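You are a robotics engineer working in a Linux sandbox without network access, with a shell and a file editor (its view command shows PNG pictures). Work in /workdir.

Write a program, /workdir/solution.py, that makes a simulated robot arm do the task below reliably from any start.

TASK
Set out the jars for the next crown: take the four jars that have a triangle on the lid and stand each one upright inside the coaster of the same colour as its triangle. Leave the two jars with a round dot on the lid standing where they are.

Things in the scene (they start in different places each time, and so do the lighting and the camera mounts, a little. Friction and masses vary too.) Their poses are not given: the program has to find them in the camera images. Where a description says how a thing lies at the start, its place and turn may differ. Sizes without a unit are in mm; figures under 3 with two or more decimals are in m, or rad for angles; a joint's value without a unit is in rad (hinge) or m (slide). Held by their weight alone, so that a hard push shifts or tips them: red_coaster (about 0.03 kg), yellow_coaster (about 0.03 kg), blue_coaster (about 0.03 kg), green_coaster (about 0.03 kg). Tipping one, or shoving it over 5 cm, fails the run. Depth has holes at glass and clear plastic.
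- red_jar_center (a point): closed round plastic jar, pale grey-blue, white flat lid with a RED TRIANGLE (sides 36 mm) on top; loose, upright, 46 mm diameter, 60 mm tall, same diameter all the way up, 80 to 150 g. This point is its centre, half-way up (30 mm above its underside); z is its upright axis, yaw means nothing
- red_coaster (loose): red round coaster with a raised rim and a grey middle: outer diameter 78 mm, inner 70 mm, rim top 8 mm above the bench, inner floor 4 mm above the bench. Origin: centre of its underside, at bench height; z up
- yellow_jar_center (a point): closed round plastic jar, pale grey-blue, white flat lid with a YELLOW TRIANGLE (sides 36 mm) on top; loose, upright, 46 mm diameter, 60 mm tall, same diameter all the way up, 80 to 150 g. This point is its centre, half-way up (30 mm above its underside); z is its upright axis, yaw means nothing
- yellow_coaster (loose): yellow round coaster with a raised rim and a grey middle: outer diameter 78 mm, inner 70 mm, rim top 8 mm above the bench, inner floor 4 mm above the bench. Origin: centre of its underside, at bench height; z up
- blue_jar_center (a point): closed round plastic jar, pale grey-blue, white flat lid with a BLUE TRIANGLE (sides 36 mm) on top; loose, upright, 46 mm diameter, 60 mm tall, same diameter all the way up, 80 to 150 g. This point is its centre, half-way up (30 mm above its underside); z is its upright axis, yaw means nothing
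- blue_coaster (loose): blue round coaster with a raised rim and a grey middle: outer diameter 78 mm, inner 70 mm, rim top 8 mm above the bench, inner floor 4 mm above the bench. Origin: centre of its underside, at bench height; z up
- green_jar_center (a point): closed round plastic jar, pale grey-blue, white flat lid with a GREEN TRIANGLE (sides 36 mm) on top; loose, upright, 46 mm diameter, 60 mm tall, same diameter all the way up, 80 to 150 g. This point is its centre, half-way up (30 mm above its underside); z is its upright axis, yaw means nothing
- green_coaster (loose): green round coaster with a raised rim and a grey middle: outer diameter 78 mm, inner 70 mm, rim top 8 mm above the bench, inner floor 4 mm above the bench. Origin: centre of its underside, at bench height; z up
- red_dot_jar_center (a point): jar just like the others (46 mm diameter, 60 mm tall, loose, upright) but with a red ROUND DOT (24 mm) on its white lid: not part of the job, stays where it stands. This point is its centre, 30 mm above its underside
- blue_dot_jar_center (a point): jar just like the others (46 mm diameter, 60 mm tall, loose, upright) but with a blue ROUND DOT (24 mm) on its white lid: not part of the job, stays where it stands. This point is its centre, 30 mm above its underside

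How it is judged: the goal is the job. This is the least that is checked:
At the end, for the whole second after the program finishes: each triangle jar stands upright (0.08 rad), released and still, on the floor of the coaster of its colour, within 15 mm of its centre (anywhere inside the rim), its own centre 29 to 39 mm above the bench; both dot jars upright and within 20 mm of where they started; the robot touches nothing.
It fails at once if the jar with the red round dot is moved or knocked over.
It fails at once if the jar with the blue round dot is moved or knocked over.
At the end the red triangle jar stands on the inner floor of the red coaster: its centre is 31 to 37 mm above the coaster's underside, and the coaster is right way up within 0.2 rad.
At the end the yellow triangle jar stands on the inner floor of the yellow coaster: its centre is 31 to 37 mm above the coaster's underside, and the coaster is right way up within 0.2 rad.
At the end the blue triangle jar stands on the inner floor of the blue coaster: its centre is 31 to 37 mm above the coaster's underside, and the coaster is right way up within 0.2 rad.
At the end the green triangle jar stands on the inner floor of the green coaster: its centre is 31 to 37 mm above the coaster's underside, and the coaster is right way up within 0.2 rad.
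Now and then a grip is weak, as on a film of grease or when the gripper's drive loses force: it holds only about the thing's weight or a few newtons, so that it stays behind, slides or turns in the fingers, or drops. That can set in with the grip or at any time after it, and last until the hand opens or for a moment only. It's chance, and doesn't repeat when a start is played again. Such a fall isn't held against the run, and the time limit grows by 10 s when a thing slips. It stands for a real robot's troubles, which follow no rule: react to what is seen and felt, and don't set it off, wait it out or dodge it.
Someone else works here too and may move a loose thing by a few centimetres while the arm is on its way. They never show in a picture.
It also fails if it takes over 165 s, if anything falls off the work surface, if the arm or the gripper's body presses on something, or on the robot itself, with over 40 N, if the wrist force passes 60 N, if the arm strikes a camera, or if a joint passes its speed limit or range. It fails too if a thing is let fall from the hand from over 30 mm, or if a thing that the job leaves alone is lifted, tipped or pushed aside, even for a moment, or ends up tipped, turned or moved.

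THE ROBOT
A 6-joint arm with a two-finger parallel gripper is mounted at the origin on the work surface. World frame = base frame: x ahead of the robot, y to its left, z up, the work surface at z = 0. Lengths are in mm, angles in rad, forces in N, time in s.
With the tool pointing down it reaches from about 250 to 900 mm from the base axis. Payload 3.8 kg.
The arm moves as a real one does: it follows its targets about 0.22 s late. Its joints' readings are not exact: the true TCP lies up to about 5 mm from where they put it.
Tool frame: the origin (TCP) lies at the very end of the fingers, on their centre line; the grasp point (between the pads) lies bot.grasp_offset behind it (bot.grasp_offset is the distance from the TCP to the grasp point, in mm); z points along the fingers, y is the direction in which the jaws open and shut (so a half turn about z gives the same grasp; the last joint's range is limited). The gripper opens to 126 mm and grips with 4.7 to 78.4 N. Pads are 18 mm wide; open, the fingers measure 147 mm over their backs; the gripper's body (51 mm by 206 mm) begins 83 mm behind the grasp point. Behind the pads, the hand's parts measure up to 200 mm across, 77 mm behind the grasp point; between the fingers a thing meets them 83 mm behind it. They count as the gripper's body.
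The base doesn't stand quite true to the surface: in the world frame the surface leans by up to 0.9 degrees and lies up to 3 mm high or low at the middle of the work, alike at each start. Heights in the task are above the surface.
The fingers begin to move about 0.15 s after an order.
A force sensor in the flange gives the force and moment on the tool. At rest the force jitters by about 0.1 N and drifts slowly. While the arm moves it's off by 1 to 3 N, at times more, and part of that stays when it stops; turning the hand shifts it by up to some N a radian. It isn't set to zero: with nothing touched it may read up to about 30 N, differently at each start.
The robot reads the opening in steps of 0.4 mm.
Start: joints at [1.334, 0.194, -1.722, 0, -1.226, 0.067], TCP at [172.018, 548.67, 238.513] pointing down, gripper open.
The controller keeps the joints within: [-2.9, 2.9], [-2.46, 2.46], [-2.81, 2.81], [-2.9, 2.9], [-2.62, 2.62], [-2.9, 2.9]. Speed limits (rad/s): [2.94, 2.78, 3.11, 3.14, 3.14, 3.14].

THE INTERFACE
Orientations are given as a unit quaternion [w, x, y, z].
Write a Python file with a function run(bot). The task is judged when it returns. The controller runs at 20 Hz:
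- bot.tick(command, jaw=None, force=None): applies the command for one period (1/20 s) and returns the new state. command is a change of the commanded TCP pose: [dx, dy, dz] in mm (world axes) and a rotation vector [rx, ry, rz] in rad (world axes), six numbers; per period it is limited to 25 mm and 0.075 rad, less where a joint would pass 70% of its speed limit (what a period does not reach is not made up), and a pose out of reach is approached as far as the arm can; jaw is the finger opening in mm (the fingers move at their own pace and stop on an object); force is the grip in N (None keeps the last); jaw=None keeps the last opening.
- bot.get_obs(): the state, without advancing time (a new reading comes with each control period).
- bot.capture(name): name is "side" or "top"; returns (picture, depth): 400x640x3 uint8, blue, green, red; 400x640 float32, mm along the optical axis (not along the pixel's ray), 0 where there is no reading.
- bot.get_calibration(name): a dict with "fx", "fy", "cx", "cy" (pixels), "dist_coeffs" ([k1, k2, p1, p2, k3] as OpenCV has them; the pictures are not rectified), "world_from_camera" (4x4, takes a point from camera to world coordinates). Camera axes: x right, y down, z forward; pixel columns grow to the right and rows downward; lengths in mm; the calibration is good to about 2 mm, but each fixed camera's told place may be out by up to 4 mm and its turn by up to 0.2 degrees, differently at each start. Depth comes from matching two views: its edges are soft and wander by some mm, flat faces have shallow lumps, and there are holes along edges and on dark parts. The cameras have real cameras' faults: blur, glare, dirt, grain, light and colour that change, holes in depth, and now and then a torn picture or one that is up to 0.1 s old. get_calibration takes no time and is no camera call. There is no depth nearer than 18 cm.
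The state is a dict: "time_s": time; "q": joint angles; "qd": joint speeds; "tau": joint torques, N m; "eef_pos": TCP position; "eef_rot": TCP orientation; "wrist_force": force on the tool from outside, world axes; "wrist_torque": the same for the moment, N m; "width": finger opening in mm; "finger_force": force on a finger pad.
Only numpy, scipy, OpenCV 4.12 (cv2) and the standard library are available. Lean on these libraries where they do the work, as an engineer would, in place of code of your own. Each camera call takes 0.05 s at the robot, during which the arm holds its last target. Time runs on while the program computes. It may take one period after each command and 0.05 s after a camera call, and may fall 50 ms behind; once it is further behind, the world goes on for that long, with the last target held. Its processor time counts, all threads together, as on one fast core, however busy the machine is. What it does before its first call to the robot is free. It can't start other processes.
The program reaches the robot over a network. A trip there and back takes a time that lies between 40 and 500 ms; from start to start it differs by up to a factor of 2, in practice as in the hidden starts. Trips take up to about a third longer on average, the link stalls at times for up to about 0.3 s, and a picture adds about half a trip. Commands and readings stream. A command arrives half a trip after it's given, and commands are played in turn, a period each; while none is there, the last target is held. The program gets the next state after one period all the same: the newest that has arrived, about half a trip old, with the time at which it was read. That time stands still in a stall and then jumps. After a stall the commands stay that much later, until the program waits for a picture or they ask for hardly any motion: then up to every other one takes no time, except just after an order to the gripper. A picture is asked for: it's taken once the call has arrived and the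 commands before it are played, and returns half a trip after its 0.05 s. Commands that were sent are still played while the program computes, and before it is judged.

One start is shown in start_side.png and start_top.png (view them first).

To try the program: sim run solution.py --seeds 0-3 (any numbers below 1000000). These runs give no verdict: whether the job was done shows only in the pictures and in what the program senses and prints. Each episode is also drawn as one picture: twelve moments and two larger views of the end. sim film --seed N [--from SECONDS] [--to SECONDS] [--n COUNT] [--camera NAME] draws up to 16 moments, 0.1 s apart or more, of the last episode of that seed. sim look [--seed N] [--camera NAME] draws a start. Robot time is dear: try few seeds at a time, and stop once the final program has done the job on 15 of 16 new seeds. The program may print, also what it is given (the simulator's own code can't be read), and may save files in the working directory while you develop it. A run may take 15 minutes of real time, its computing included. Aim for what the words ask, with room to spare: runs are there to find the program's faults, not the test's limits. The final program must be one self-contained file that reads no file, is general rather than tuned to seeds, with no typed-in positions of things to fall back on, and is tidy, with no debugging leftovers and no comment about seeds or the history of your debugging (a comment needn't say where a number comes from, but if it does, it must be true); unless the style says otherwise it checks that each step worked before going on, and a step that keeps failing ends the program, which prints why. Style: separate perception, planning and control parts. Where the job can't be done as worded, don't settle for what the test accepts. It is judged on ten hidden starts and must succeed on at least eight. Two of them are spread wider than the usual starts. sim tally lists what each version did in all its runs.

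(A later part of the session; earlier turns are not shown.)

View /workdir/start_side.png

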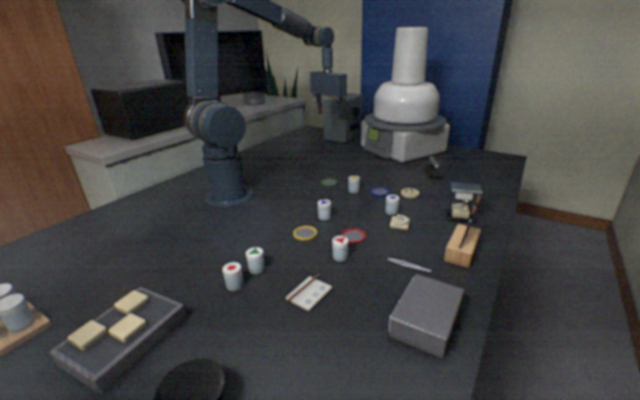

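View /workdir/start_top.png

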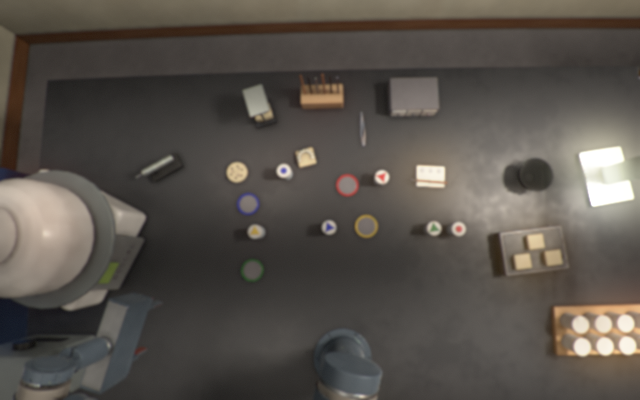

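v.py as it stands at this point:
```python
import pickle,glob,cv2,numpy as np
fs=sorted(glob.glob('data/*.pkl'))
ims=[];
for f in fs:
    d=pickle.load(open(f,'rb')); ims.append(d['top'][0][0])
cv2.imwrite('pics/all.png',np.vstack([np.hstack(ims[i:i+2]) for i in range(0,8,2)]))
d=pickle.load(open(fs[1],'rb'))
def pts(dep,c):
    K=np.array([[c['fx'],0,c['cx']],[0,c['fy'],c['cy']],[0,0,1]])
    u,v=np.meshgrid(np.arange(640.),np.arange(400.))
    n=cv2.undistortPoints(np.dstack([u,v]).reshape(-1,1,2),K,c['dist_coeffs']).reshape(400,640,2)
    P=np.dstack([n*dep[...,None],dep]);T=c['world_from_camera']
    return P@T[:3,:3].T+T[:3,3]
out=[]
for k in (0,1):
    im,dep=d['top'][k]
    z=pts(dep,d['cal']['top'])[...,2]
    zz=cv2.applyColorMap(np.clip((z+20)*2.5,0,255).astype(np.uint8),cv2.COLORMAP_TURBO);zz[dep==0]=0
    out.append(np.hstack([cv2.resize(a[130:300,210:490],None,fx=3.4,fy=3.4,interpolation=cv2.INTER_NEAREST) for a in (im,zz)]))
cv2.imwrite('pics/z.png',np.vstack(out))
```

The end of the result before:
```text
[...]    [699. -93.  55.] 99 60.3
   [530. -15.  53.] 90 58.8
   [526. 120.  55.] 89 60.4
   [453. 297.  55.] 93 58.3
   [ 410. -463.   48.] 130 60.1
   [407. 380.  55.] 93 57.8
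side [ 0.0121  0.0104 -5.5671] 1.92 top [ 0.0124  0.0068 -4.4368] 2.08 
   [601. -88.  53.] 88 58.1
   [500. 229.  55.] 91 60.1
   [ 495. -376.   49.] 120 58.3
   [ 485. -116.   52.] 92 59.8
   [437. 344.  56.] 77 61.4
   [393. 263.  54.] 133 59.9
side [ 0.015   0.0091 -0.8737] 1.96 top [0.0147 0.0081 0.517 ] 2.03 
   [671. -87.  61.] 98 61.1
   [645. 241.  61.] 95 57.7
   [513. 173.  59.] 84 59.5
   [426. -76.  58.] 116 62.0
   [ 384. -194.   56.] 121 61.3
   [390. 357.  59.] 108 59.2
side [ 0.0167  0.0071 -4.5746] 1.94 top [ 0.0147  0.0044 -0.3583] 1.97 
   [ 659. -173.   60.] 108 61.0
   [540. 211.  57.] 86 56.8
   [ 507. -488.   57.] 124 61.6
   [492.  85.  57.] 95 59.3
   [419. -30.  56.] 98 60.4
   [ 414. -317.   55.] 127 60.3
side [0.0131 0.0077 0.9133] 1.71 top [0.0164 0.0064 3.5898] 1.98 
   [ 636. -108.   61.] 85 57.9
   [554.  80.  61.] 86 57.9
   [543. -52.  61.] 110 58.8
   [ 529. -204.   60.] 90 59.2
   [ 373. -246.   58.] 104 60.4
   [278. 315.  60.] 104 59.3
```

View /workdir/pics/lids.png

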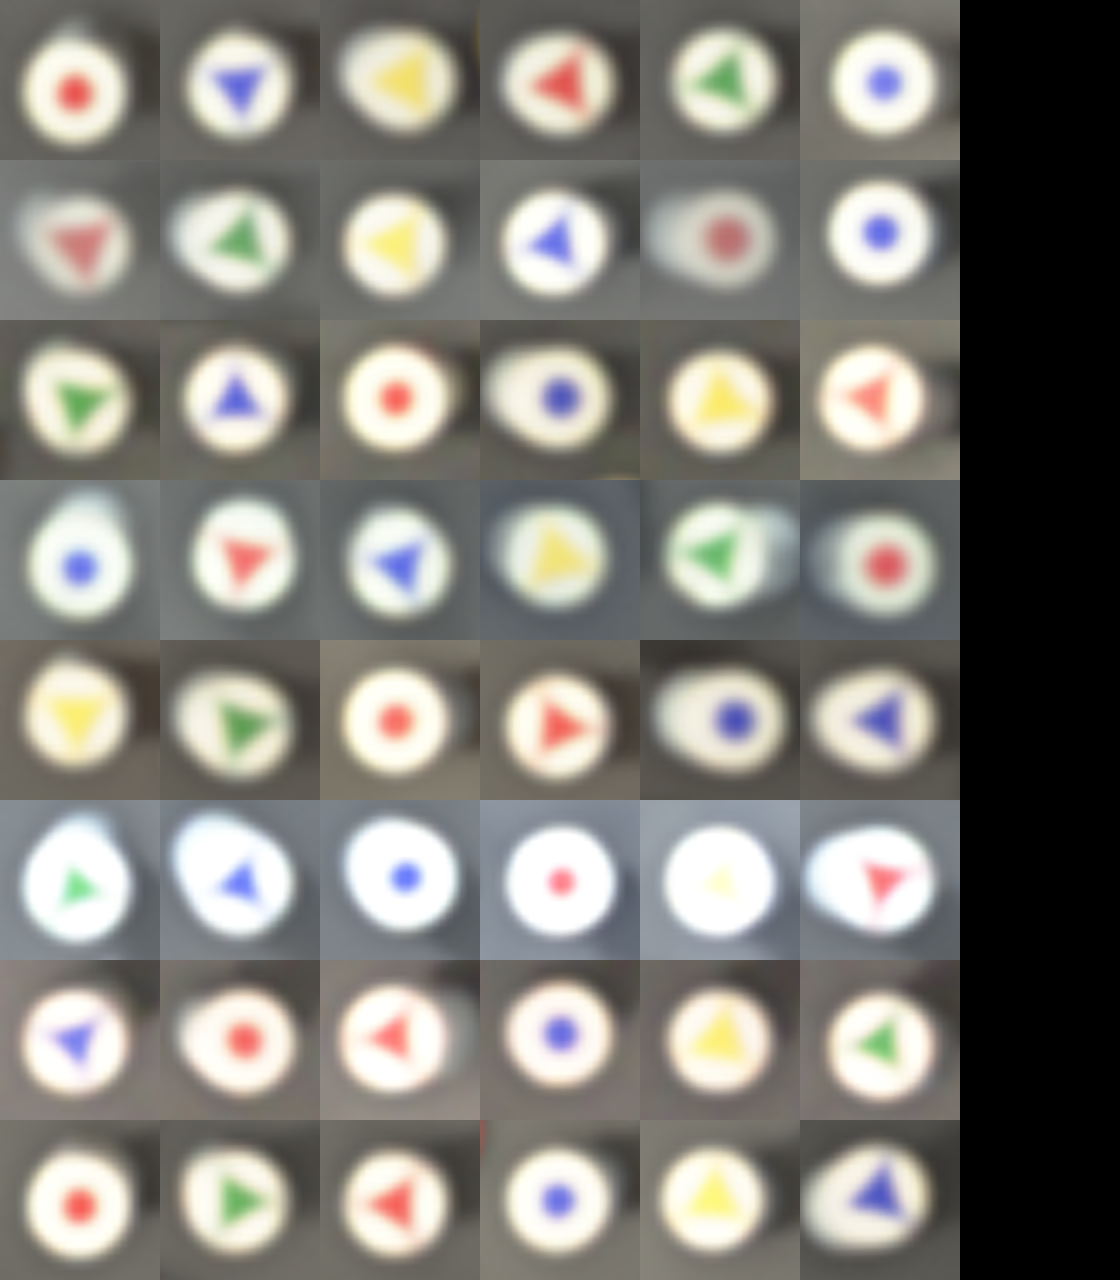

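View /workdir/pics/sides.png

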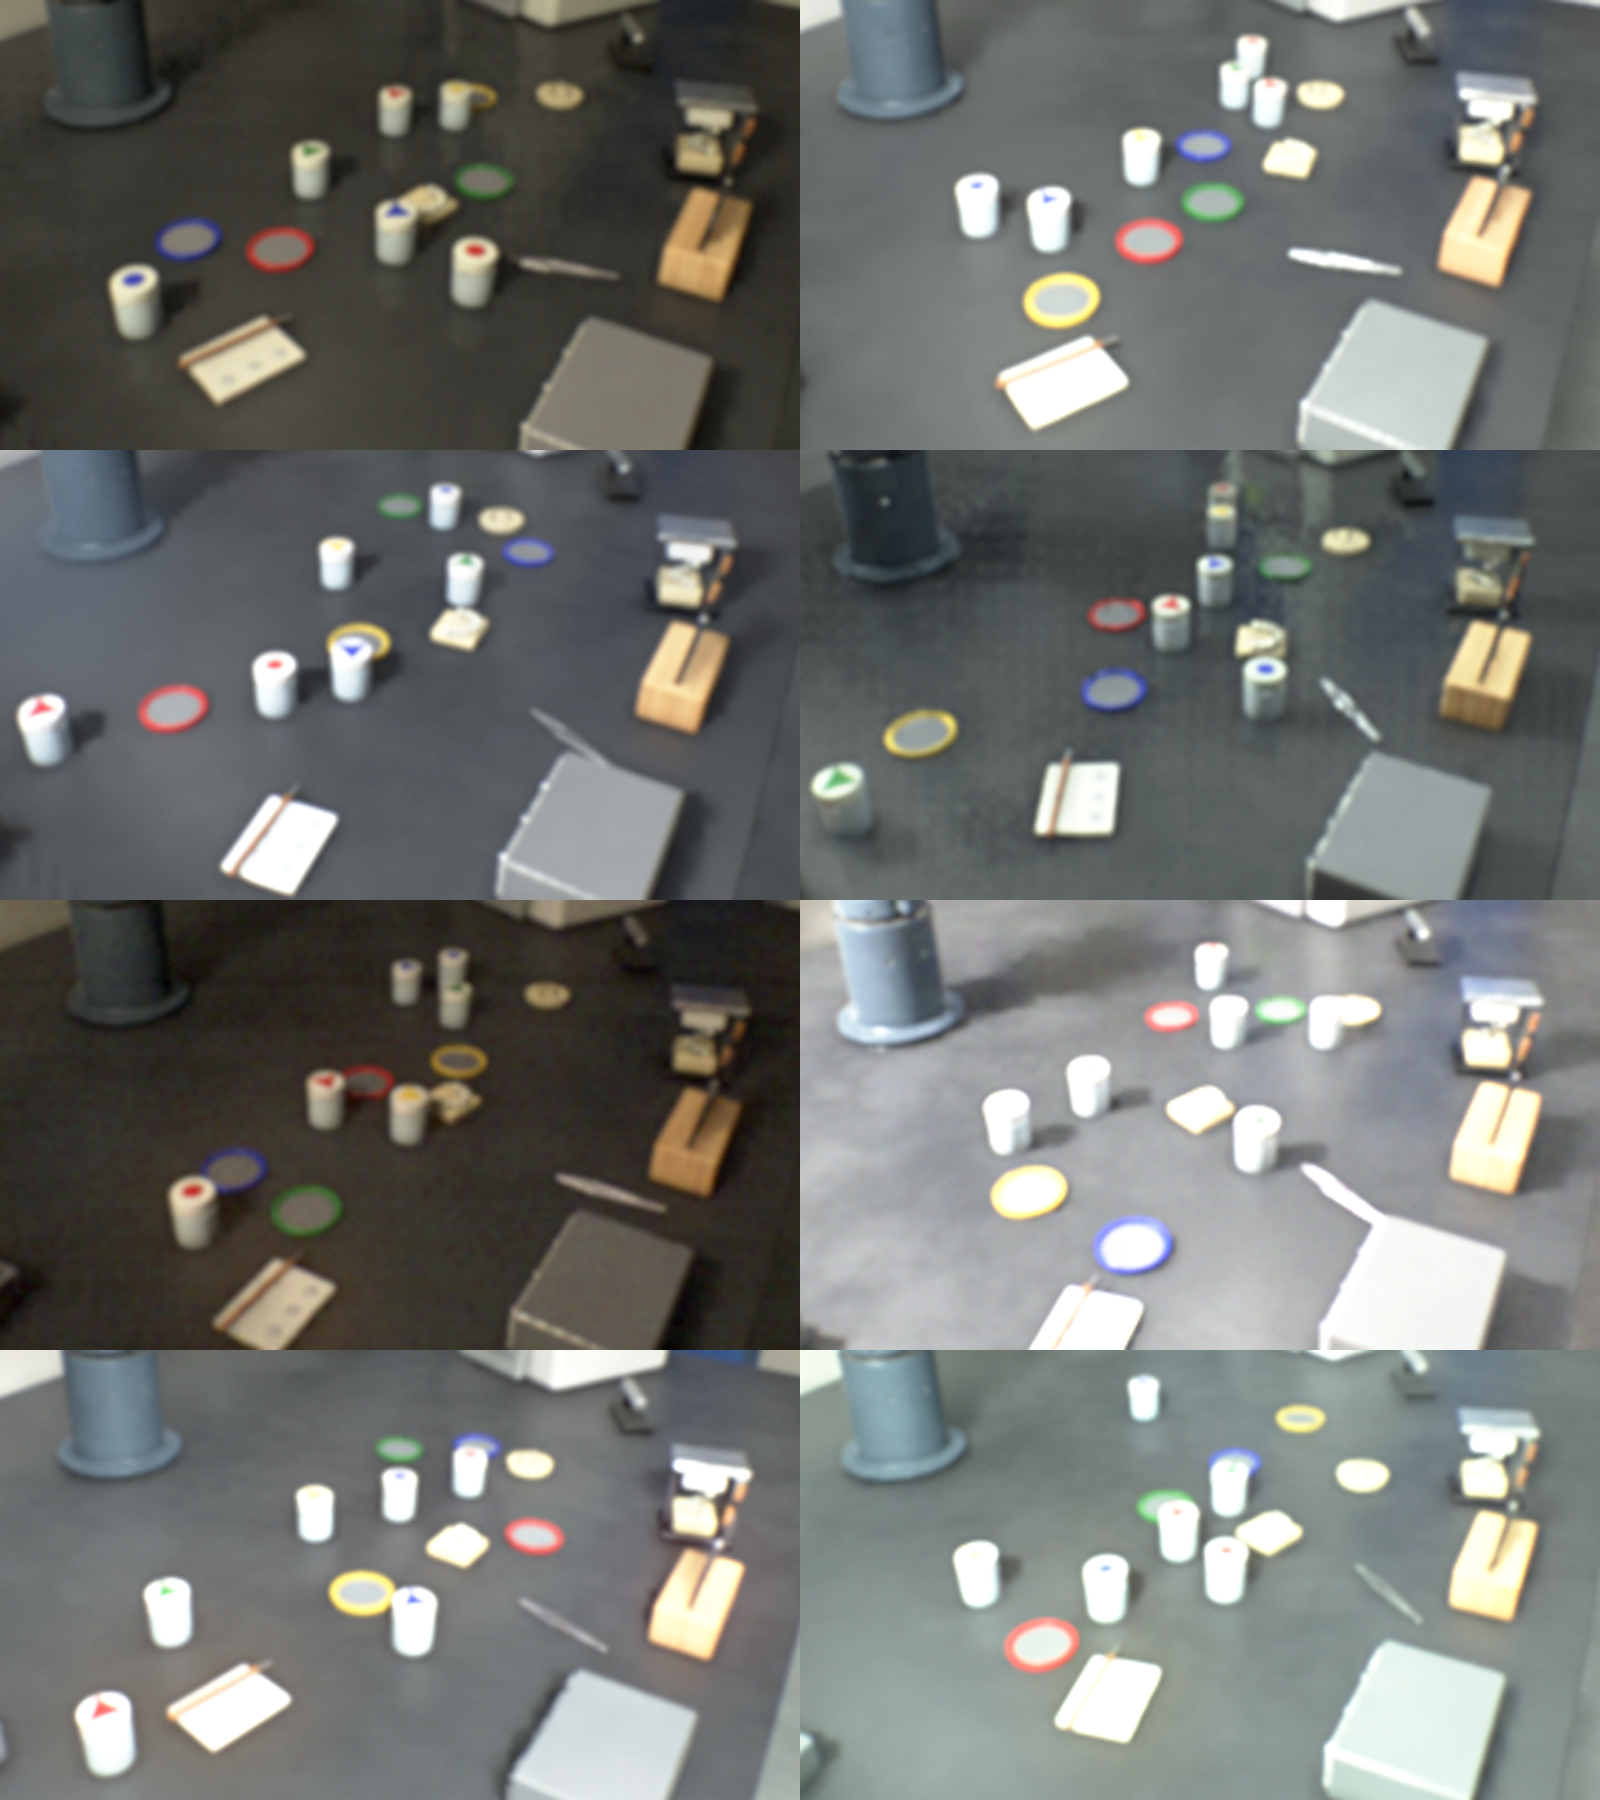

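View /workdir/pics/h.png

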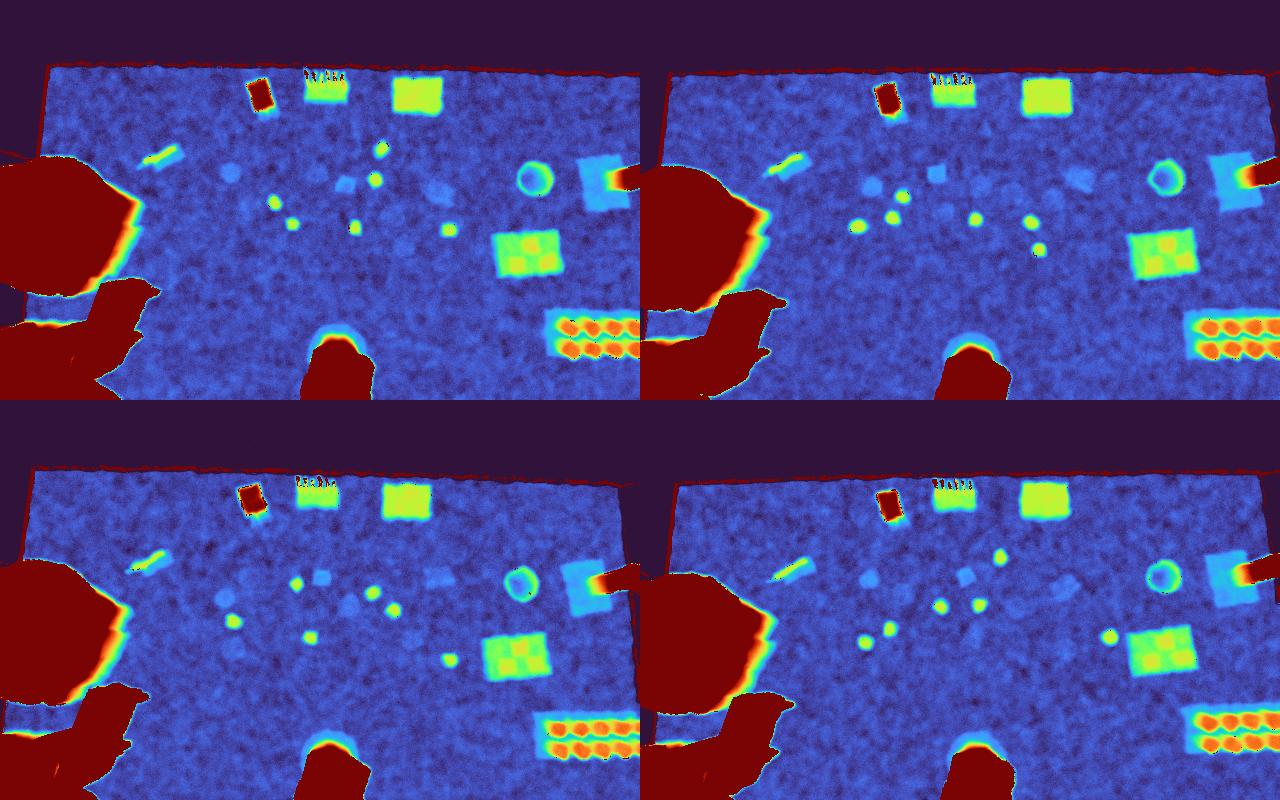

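```bash
cd /workdir; cat > p_perc.py <<'E'
"""Stand each triangle jar in the coaster of its colour and leave the dot jars alone.

Perception finds the jars and coasters in the top camera, and uses the side camera to notice
changes while the hand hides the top view. Planning picks grips and routes that keep clear of
everything else. Control streams the motions. The task loop looks again after every step.
Units: mm, rad, N, s.
"""
from dataclasses import dataclass
from itertools import product

import cv2
import numpy as np
from scipy import ndimage
from scipy.optimize import least_squares, linear_sum_assignment
from scipy.spatial import cKDTree
from scipy.spatial.transform import Rotation, Slerp

JAR_RADIUS, JAR_HEIGHT = 23.0, 60.0
RIM_RADIUS, RIM_HEIGHT = 37.0, 8.0          # middle line and top of a coaster's rim
COASTER_RADIUS, COASTER_FLOOR = 39.0, 4.0
COLOURS = ("red", "yellow", "blue", "green")
DOT_JARS = ("red dot", "blue dot")
UP = np.array([0.0, 0.0, 1.0])


class TaskError(Exception):
    """A step kept failing; the message says which."""


def unit(angle):
    """Horizontal unit vector(s) for the given heading(s)."""
    return np.stack([np.cos(angle), np.sin(angle)], axis=-1)


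def heading(v):
    return np.arctan2(v[1], v[0])


def wrap(angle, period=2 * np.pi):
    return (angle + period / 2) % period - period / 2


def distance(a, b):
    return np.linalg.norm(np.subtract(a, b), axis=-1)


# ---------------------------------------------------------------------------------------------
# Perception
# ---------------------------------------------------------------------------------------------

SEARCH_X, SEARCH_Y = (120.0, 860.0), (-680.0, 680.0)      # the part of the bench within reach
MAP_STEP = 2.0
HUES = {"red": 0.0, "yellow": 0.96, "green": 2.15, "blue": -2.13}


@dataclass
class Jar:
    xy: np.ndarray
    top: float                      # height of its highest part above the bench
    chroma: np.ndarray = None       # colour of the mark on the lid
    triangularity: float = 0.0
    axis: np.ndarray = None         # only when it lies: horizontal direction towards the lid


@dataclass
class Scene:
    jars: dict                      # name -> standing Jar
    fallen: list                    # jars that lie on their side
    coasters: dict                  # colour -> xy
    cloud: np.ndarray               # x, y and height above the bench of all that sticks up
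    side_picture: np.ndarray


def chroma_of(bgr):
    """Colour as a 2-vector whose angle is the hue and whose length is the colourfulness."""
    b, g, r = np.moveaxis(bgr, -1, 0)
    return np.stack([r - (g + b) / 2, (g - b) * np.sqrt(3) / 2], axis=-1)


def sample(picture, pixels):
    return cv2.remap(picture, pixels, None, cv2.INTER_LINEAR, borderMode=cv2.BORDER_REPLICATE)


class Camera:
    """A fixed camera, and the bench plane as this camera measures it."""

    def __init__(self, bot, name):
        self.bot, self.name = bot, name
        cal = bot.get_calibration(name)
        self.matrix = np.array([[cal["fx"], 0, cal["cx"]], [0, cal["fy"], cal["cy"]], [0, 0, 1.0]])
        self.distortion = np.asarray(cal["dist_coeffs"], float)
        pose = np.asarray(cal["world_from_camera"], float)
        self.rotation, self.origin = pose[:3, :3], pose[:3, 3]
        pixels = np.dstack(np.meshgrid(np.arange(640.0), np.arange(400.0))).reshape(-1, 1, 2)
        flat = cv2.undistortPoints(pixels, self.matrix, self.distortion).reshape(400, 640, 2)
        self.rays = np.dstack([flat, np.ones((400, 640))]) @ self.rotation.T
        self.plane = None

    def grab(self, count):
        """Picture and world points (NaN in holes); three or more shots outvote a torn one."""
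        pictures, depths = zip(*(self.bot.capture(self.name) for _ in range(count)))
        picture = np.median(np.float32(pictures), axis=0)
        depths = np.float32(depths)
        readings = (depths > 0).sum(axis=0)
        depth = np.where(readings > 0, depths.sum(axis=0) / np.maximum(readings, 1), np.nan)
        points = self.origin + self.rays * depth[..., None]
        if self.plane is None:
            self.plane = self._fit_bench(points[::3, ::3].reshape(-1, 3))
        return picture, points

    @staticmethod
    def _fit_bench(points):
        x, y, z = points.T
        keep = (x > 200) & (x < 780) & (abs(y) < 520) & (abs(z) < 30)
        design, z = np.c_[x[keep], y[keep], np.ones(keep.sum())], z[keep]
        inliers = np.ones(len(z), bool)
        for _ in range(6):
            plane = np.linalg.lstsq(design[inliers], z[inliers], rcond=None)[0]
            residual = z - design @ plane
            inliers = abs(residual) < 2.3 * residual[inliers].std()
        return plane

    def bench_z(self, xy):
        return xy @ self.plane[:2] + self.plane[2]

    def pixels(self, xy, height):
        """Where points at a height above the bench appear in the picture."""
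        world = np.concatenate([xy, (self.bench_z(xy) + height)[..., None]], axis=-1)
        local = (world.reshape(-1, 3) - self.origin) @ self.rotation
        found = cv2.projectPoints(local, np.zeros(3), np.zeros(3), self.matrix, self.distortion)[0]
        return np.float32(found.reshape(xy.shape))

    def outline(self, xy, radius, bottom, top):
        """Pixel outline of an upright cylinder."""
        ring = xy + radius * unit(np.linspace(0, 2 * np.pi, 24, endpoint=False))
        return cv2.convexHull(np.vstack([self.pixels(ring, bottom), self.pixels(ring, top)]))[:, 0]


def grid(xs, ys):
    return np.dstack(np.meshgrid(xs, ys, indexing="ij"))


class TopView:
    """One look through the top camera, with the detectors that work on it."""

    def __init__(self, camera, count):
        self.camera = camera
        self.picture, points = camera.grab(count)
        holes = np.isnan(points[..., 2])
        nearest = ndimage.distance_transform_edt(holes, return_distances=False, return_indices=True)
        points = points[tuple(nearest)]
        self.xy = points[..., :2]
        self.height = cv2.medianBlur(np.float32(points[..., 2] - camera.bench_z(self.xy)), 3)
        x, y = self.xy[..., 0], self.xy[..., 1]
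        self.in_reach = (x > SEARCH_X[0]) & (x < SEARCH_X[1]) & (y > SEARCH_Y[0]) & (y < SEARCH_Y[1])

    def jars(self):
        """Every free-standing bright thing of a jar's size: (standing ones, lying ones)."""
        smooth = cv2.GaussianBlur(self.height, (0, 0), 2.0)
        peaks = (smooth == ndimage.maximum_filter(smooth, 9)) & (smooth > 35) & (smooth < 80)
        standing, lying = [], []
        for row, col in sorted(np.argwhere(peaks & self.in_reach), key=lambda p: -smooth[tuple(p)]):
            window = np.s_[max(row - 14, 0):row + 15, max(col - 14, 0):col + 15]
            xy, height = self.xy[window], self.height[window]
            centre = self.xy[row, col]
            top = float(np.median(height[distance(xy, centre) < 12]))
            if any(distance(centre, jar.xy) < 35 for jar in standing + lying):
                continue
            for _ in range(3):
                crest = (distance(xy, centre) < 34) & (abs(height - top) < 9)
                centre = xy[crest].mean(axis=0) if crest.any() else centre
            around = self.camera.pixels(centre + 52 * unit(np.arange(0, 6.28, 0.2))[None], top / 2)
            if np.mean(sample(self.height, around) < 28) < 0.6:
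                continue
            inside = self.camera.pixels(centre + 15 * unit(np.arange(0, 6.28, 0.2))[None], top)
            brightness = [np.median(sample(self.picture, p).max(axis=-1)) for p in (inside, around)]
            if brightness[0] < brightness[1] + 15:
                continue
            if top > 53:
                standing.append(self._read_lid(centre, top))
            else:
                lying.append(self._read_fallen(centre, top))
        return standing, lying

    def _read_lid(self, guess, top):
        """Centre, colour and shape of the mark on a lid."""
        steps = np.arange(-32.0, 33.0)
        xy = guess + grid(steps, steps)
        patch = sample(self.picture, self.camera.pixels(xy, JAR_HEIGHT + 1))
        lid = patch[distance(xy, guess) < 22]
        white = lid[lid.min(axis=1) >= np.percentile(lid.min(axis=1), 75)].mean(axis=0)
        chroma = chroma_of(patch / white)
        strength = np.linalg.norm(chroma, axis=-1)
        smooth = cv2.GaussianBlur(strength, (0, 0), 4) * (distance(xy, guess) < 11)
        peak = np.unravel_index(smooth.argmax(), smooth.shape)
        if smooth[peak] < 0.04:     # glare has wiped out the mark
            return Jar(guess, top, np.zeros(2))
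        centre = xy[peak]
        colour = chroma[distance(xy, centre) < 5].mean(axis=0)
        ink = np.clip(chroma @ colour / (colour @ colour) - 0.25, 0, None)
        for _ in range(4):
            weight = ink * (distance(xy, centre) < 20)
            centre = np.tensordot(weight, xy, 2) / weight.sum()
        cubes = ((xy - centre) @ [1, 1j]) ** 3
        return Jar(centre, top, colour, abs((weight * cubes).sum()) / (weight * abs(cubes)).sum())

    def _read_fallen(self, guess, top):
        return Jar(guess, top)

    def coasters(self, map_xy, map_pixels, jars):
        """Centres of the coloured rings, as far as they are in view."""
        hidden = np.uint8(self.height > 30)
        for jar in jars:
            outline = self.camera.outline(jar.xy, JAR_RADIUS + 2, COASTER_FLOOR, jar.top)
            cv2.fillConvexPoly(hidden, np.int32(np.round(outline * 16)), 1, shift=4)
        hidden = np.float32(hidden)
        bench = np.median(self.picture[self.in_reach & (abs(self.height) < 5)], axis=0)
        chroma = np.float32(chroma_of(self.picture * (bench.mean() / bench)))
        chroma_map = sample(chroma, map_pixels)
        steps = np.arange(-52, 53, MAP_STEP)
        radius = np.linalg.norm(grid(steps, steps), axis=-1)
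        bands = [abs(radius - r) < 3 for r in (RIM_RADIUS, RIM_RADIUS - 12, RIM_RADIUS + 12)]
        kernel = sum(w * band / band.sum() for w, band in zip((1, -0.5, -0.5), bands))
        response = cv2.filter2D(chroma_map, -1, kernel)
        found = {}
        for colour in COLOURS:
            hue = unit(HUES[colour])
            score = response @ hue - abs(response @ unit(HUES[colour] + np.pi / 2))
            peaks = np.argwhere((score == cv2.dilate(score, np.ones((21, 21)))) & (score > 1.5))
            peaks = sorted(peaks, key=lambda p: -score[tuple(p)])[:4]
            rings = [self._fit_ring(chroma, hidden, hue, map_xy[tuple(p)]) for p in peaks]
            contrast, centre = max(rings, key=lambda ring: ring[0], default=(0, None))
            if contrast > 4:
                found[colour] = centre
        return found

    def _fit_ring(self, chroma, hidden, hue, centre):
        """Fit a circle to the ridge of a colour; returns (contrast along most of it, centre)."""
        rays, radii = unit(np.linspace(0, 2 * np.pi, 60, endpoint=False)), np.arange(26.0, 49.0)
        for _ in range(2):
            pixels = self.camera.pixels(centre + rays[:, None] * radii[:, None], RIM_HEIGHT - 2)
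            visible = sample(hidden, pixels)[:, 4:].max(axis=1) < 0.5
            if visible.sum() < 18:
                return 0, centre
            colours = sample(chroma, pixels)[visible]
            colours -= colours[:, -1:]
            profile = colours @ hue
            ridge = np.clip(profile - 0.5 * profile.max(axis=1, keepdims=True), 1e-6, None)
            points = centre + rays[visible] * (ridge @ radii / ridge.sum(axis=1))[:, None]
            centre = least_squares(lambda c: distance(points, c) - RIM_RADIUS + 0.5, centre,
                                   loss="cauchy").x
        rim = colours[:, 9:13].mean(axis=1)
        purity = rim @ hue - abs(rim @ [-hue[1], hue[0]])
        return np.percentile(purity - np.maximum(profile[:, 0], 0), 30), centre


def name_jars(candidates, last_seen):
    """Match lids to the six known marks; a mark that no lid fits is left out."""
    names = COLOURS + DOT_JARS
    cost = np.ones((len(names), len(candidates) + len(names)))
    for (i, name), (j, jar) in product(enumerate(names), enumerate(candidates)):
        colour = name.split()[0]
        if np.linalg.norm(jar.chroma) < 0.04:
            cost[i, j] = 0.9 if colour == "yellow" else 3.0     # the palest mark fades first
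            continue
        cost[i, j] = abs(wrap(heading(jar.chroma) - HUES[colour])) / 0.8
        if colour in ("red", "blue"):
            likeness = np.clip((jar.triangularity - 0.08) / 0.2, 0, 1)
            cost[i, j] += 1.2 * (likeness if name in DOT_JARS else 1 - likeness)
        if name in last_seen and distance(jar.xy, last_seen[name].xy) < 8:
            cost[i, j] -= 0.5
    rows, cols = linear_sum_assignment(cost)
    return {names[i]: candidates[j] for i, j in zip(rows, cols) if j < len(candidates)}


class Perception:
    def __init__(self, bot):
        self.top, self.side = Camera(bot, "top"), Camera(bot, "side")
        self.map_xy = grid(np.arange(*SEARCH_X, MAP_STEP), np.arange(*SEARCH_Y, MAP_STEP))
        self.map_pixels = None
        self.last_seen = {}

    def bench_z(self, xy):
        return (self.top.bench_z(xy) + self.side.bench_z(xy)) / 2

    def survey(self, tcp, shots=3):
        """Find everything on the bench; tcp tells which points are the robot itself."""
        view = TopView(self.top, shots)
        side_picture, _ = self.side.grab(3 if self.side.plane is None else 1)
        if self.map_pixels is None:
            coarse = self.top.pixels(self.map_xy[::5, ::5], RIM_HEIGHT - 2)
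            index = np.float32(np.indices(self.map_xy.shape[:2])[::-1] / 5).transpose(1, 2, 0)
            self.map_pixels = sample(coarse, np.ascontiguousarray(index))
        standing, fallen = view.jars()
        jars = name_jars(standing, self.last_seen)
        self.last_seen.update(jars)
        coasters = view.coasters(self.map_xy, self.map_pixels, jars.values())

        cloud = np.dstack([view.xy, view.height])[view.height > 11]
        along = np.clip(cloud[:, :2] @ tcp[:2] / (tcp[:2] @ tcp[:2]), -1, 1)
        off_arm = distance(cloud[:, :2], along[:, None] * tcp[:2])
        robot = ((off_arm < 130) & (cloud[:, 2] > 72)) | (distance(cloud[:, :2], 0) < 200)
        return Scene(jars, fallen, coasters, cloud[~robot & (cloud[:, 2] < 300)], side_picture)
E
cat > off.py <<'E'
import pickle,glob,sys,time,numpy as np
exec(open('p_perc.py').read())
class B:
    def __init__(s,d): s.d=d;s.i={'top':0,'side':0}
    def get_calibration(s,n): return s.d['cal'][n]
    def capture(s,n): s.i[n]+=1; return s.d[n][s.i[n]%4]
for f in sorted(glob.glob('data/*.pkl')):
    p=Perception(B(pickle.load(open(f,'rb'))))
    for k in (3,1):
        t=time.process_time();s=p.survey(np.array([172,548,238.]),k);t=time.process_time()-t
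        print(f,round(t,2),[(j.xy.round(),j.top) for j in s.fallen])
        print('  ',*['%s(%.1f,%.1f t%.0f h%.2f/%.2f tri%.2f)'%(n,*j.xy,j.top,heading(j.chroma),np.linalg.norm(j.chroma),j.triangularity) for n,j in s.jars.items()])
        print('  ',{c:tuple(v.round(1).tolist()) for c,v in s.coasters.items()})
E
python3 off.py
```

```text
data/0_383971.pkl 1.37 [(array([697., 616.]), 39.64952850341797), (array([670., 656.]), 47.47149658203125)]
   red(445.9,163.0 t58 h0.00/0.52 tri0.50) yellow(517.4,228.7 t61 h0.93/0.46 tri0.52) blue(608.0,-124.1 t62 h-2.13/0.46 tri0.46) green(437.2,-53.7 t59 h2.12/0.25 tri0.53) red dot(719.9,-147.5 t60 h0.01/0.51 tri0.02) blue dot(436.8,-378.3 t58 h-2.14/0.41 tri0.01)
   {'red': (487.2, -193.3), 'yellow': (503.5, 320.5), 'blue': (377.9, -235.1), 'green': (633.1, 81.9)}
data/0_383971.pkl 0.71 []
   red(446.0,163.1 t58 h0.00/0.52 tri0.51) yellow(517.4,228.7 t59 h0.94/0.45 tri0.52) blue(608.0,-124.1 t62 h-2.13/0.46 tri0.46) green(437.4,-53.8 t60 h2.11/0.25 tri0.52) red dot(719.9,-147.5 t60 h0.02/0.51 tri0.02) blue dot(436.9,-378.3 t59 h-2.15/0.41 tri0.00)
   {'red': (487.2, -193.3), 'yellow': (503.5, 320.5), 'blue': (377.9, -235.1), 'green': (633.1, 81.9)}
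data/1_376434.pkl 0.7 [(array([701., 615.]), 45.543704986572266)]
   red(563.6,235.4 t60 h-0.06/0.32 tri0.48) yellow(485.1,-14.5 t60 h0.98/0.42 tri0.56) blue(472.5,-203.1 t60 h-2.16/0.44 tri0.48) green(489.2,267.0 t60 h2.11/0.22 tri0.50) red dot(460.3,385.5 t62 h-0.06/0.31 tri0.02) blue dot(377.7,-224.3 t61 h-2.15/0.45 tri0.01)
   {'red': (578.9, -146.7), 'yellow': (555.7, -292.7), 'blue': (520.2, 102.1), 'green': (604.6, -28.7)}
data/1_376434.pkl 0.47 [(array([704., 620.]), 41.712074279785156), (array([663., 678.]), 45.08610153198242)]
   red(563.6,235.4 t59 h-0.05/0.32 tri0.47) yellow(485.1,-14.5 t63 h0.97/0.42 tri0.56) blue(472.5,-203.1 t60 h-2.16/0.44 tri0.47) green(489.2,267.0 t61 h2.11/0.22 tri0.49) red dot(460.3,385.5 t63 h-0.06/0.31 tri0.02) blue dot(377.7,-224.3 t60 h-2.15/0.45 tri0.01)
   {'red': (578.9, -146.7), 'yellow': (555.6, -292.7), 'blue': (520.1, 102.1), 'green': (604.6, -28.6)}
data/2_370727.pkl 0.64 [(array([670., 662.]), 34.721595764160156), (array([701., 616.]), 36.61529541015625)]
   red(350.5,-411.0 t58 h0.10/0.41 tri0.50) yellow(420.8,73.9 t59 h0.97/0.46 tri0.56) blue(579.4,-143.1 t57 h-2.16/0.45 tri0.45) green(605.4,124.9 t58 h2.04/0.27 tri0.54) red dot(518.8,-215.4 t59 h0.04/0.49 tri0.01) blue dot(470.1,336.9 t59 h-2.15/0.41 tri0.02)
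   {'red': (420.9, -287.4), 'yellow': (539.4, -58.8), 'blue': (638.2, 302.0), 'green': (378.3, 349.0)}
data/2_370727.pkl 0.46 [(array([697., 620.]), 31.299379348754883)]
   red(350.6,-411.0 t57 h0.07/0.41 tri0.49) yellow(420.7,73.7 t58 h0.95/0.47 tri0.59) blue(579.4,-143.0 t59 h-2.15/0.45 tri0.45) green(605.0,124.5 t58 h2.02/0.27 tri0.52) red dot(518.7,-215.5 t61 h0.07/0.51 tri0.02) blue dot(470.0,336.6 t59 h-2.14/0.39 tri0.04)
   {'red': (420.9, -287.4), 'yellow': (539.3, -58.8), 'blue': (638.1, 302.0), 'green': (378.3, 349.0)}
data/3_361095.pkl 0.59 [(array([698., 620.]), 39.450504302978516)]
   red(529.7,-13.0 t59 h0.01/0.46 tri0.45) yellow(451.4,295.4 t58 h0.90/0.41 tri0.53) blue(528.5,120.1 t61 h-2.19/0.47 tri0.45) green(407.4,-464.9 t59 h2.16/0.27 tri0.48) red dot(409.8,382.9 t58 h-0.08/0.50 tri0.01) blue dot(702.3,-93.5 t61 h-2.18/0.43 tri0.03)
   {'red': (426.2, 12.0), 'yellow': (371.4, -323.9), 'blue': (523.5, -146.2), 'green': (582.9, 258.7)}
data/3_361095.pkl 0.54 [(array([667., 665.]), 34.659767150878906), (array([699., 622.]), 36.40355682373047)]
   red(529.6,-13.0 t59 h0.01/0.46 tri0.46) yellow(451.4,295.4 t59 h0.90/0.41 tri0.52) blue(528.5,120.1 t60 h-2.19/0.47 tri0.45) green(407.4,-464.9 t63 h2.15/0.27 tri0.48) red dot(409.8,382.9 t59 h-0.08/0.50 tri0.01) blue dot(702.3,-93.5 t60 h-2.18/0.43 tri0.02)
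   {'red': (426.2, 12.0), 'yellow': (371.4, -323.9), 'blue': (523.5, -146.2), 'green': (582.9, 258.8)}
data/4_361683.pkl 0.57 [(array([694., 608.]), 48.140438079833984), (array([665., 671.]), 36.98161697387695)]
   red(488.4,-116.5 t61 h0.04/0.50 tri0.46) yellow(598.6,-89.3 t58 h0.99/0.43 tri0.54) blue(393.4,264.0 t60 h-2.14/0.43 tri0.45) green(503.3,228.8 t60 h2.01/0.24 tri0.46) red dot(495.5,-377.5 t59 h0.06/0.47 tri0.01) blue dot(437.0,351.2 t61 h-2.13/0.42 tri0.01)
   {'red': (486.7, -16.7), 'yellow': (572.0, 109.3), 'blue': (459.2, -272.9), 'green': (577.7, -286.5)}
data/4_361683.pkl 0.52 [(array([696., 609.]), 35.36274719238281), (array([663., 669.]), 37.12253189086914)]
   red(488.5,-116.6 t60 h0.03/0.50 tri0.46) yellow(598.5,-89.4 t58 h0.97/0.44 tri0.53) blue(393.4,264.0 t61 h-2.13/0.43 tri0.45) green(503.3,228.7 t61 h2.03/0.24 tri0.45) red dot(495.6,-377.5 t57 h0.06/0.48 tri0.01) blue dot(437.0,351.2 t62 h-2.13/0.42 tri0.01)
   {'red': (486.7, -16.7), 'yellow': (572.0, 109.3), 'blue': (459.2, -272.8), 'green': (577.7, -286.5)}
data/5_370126.pkl 0.63 [(array([669., 664.]), 37.95246124267578), (array([700., 616.]), 32.787261962890625)]
   red(390.4,358.1 t59 h-0.04/0.42 tri0.45) yellow(385.0,-192.9 t63 h1.05/0.14 tri0.40) blue(646.5,240.7 t58 h-2.22/0.44 tri0.42) green(674.9,-88.3 t62 h2.29/0.28 tri0.37) red dot(426.8,-75.3 t63 h-0.09/0.36 tri0.01) blue dot(511.3,176.0 t59 h-2.22/0.45 tri0.01)
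   {'red': (396.9, 202.3), 'yellow': (469.6, -267.1), 'blue': (622.0, -288.3), 'green': (546.2, 299.4)}
data/5_370126.pkl 0.56 [(array([664., 664.]), 39.61759948730469)]
   red(390.4,358.1 t61 h-0.03/0.42 tri0.45) yellow(385.0,-192.9 t59 h1.05/0.14 tri0.40) blue(646.5,240.7 t59 h-2.22/0.43 tri0.42) green(674.9,-88.3 t60 h2.30/0.28 tri0.38) red dot(426.9,-75.3 t62 h-0.09/0.36 tri0.01) blue dot(511.4,176.0 t58 h-2.22/0.44 tri0.01)
   {'red': (396.9, 202.3), 'yellow': (469.6, -267.1), 'blue': (622.0, -288.3), 'green': (546.2, 299.4)}
data/6_398162.pkl 0.56 [(array([671., 657.]), 41.93374252319336), (array([695., 613.]), 40.12958526611328)]
   red(505.1,-491.0 t62 h0.05/0.45 tri0.46) yellow(418.7,-30.2 t61 h0.99/0.43 tri0.50) blue(659.6,-174.9 t62 h-2.11/0.39 tri0.42) green(416.5,-315.8 t62 h2.00/0.28 tri0.43) red dot(540.5,213.3 t57 h0.03/0.49 tri0.02) blue dot(488.7,85.3 t60 h-2.11/0.42 tri0.03)
   {'red': (688.5, 128.7), 'yellow': (561.1, -125.7), 'blue': (486.1, 363.5), 'green': (380.1, 274.9)}
data/6_398162.pkl 0.54 [(array([665., 659.]), 50.15553283691406)]
   red(505.0,-491.0 t63 h0.02/0.45 tri0.47) yellow(418.6,-30.0 t60 h0.98/0.45 tri0.50) blue(659.5,-174.9 t62 h-2.16/0.37 tri0.43) green(416.5,-315.9 t59 h2.03/0.26 tri0.45) red dot(540.5,213.2 t56 h0.02/0.47 tri0.03) blue dot(488.7,85.3 t58 h-2.11/0.43 tri0.01)
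   {'red': (688.5, 128.6), 'yellow': (561.1, -125.7), 'blue': (486.2, 363.5), 'green': (380.2, 275.1)}
data/7_358619.pkl 1.1 [(array([666., 650.]), 45.950096130371094)]
   red(544.7,-54.0 t59 h0.03/0.52 tri0.48) yellow(371.8,-249.1 t61 h1.02/0.43 tri0.52) blue(275.7,313.9 t60 h-2.15/0.45 tri0.50) green(554.8,78.8 t58 h2.02/0.27 tri0.44) red dot(638.7,-107.9 t58 h0.05/0.52 tri0.01) blue dot(529.2,-205.1 t60 h-2.14/0.41 tri0.03)
   {'red': (500.2, -297.8), 'yellow': (538.6, 403.0), 'blue': (506.9, 201.4), 'green': (474.6, 33.8)}
data/7_358619.pkl 0.59 [(array([674., 634.]), 47.884002685546875)]
   red(544.7,-54.0 t61 h0.04/0.52 tri0.48) yellow(371.9,-249.1 t59 h1.02/0.43 tri0.51) blue(275.6,313.9 t60 h-2.15/0.45 tri0.50) green(554.8,78.9 t58 h2.02/0.27 tri0.44) red dot(638.7,-107.9 t58 h0.05/0.52 tri0.01) blue dot(529.2,-205.1 t58 h-2.13/0.41 tri0.03)
   {'red': (500.2, -297.8), 'yellow': (538.6, 403.0), 'blue': (506.9, 201.4), 'green': (474.6, 33.8)}
```

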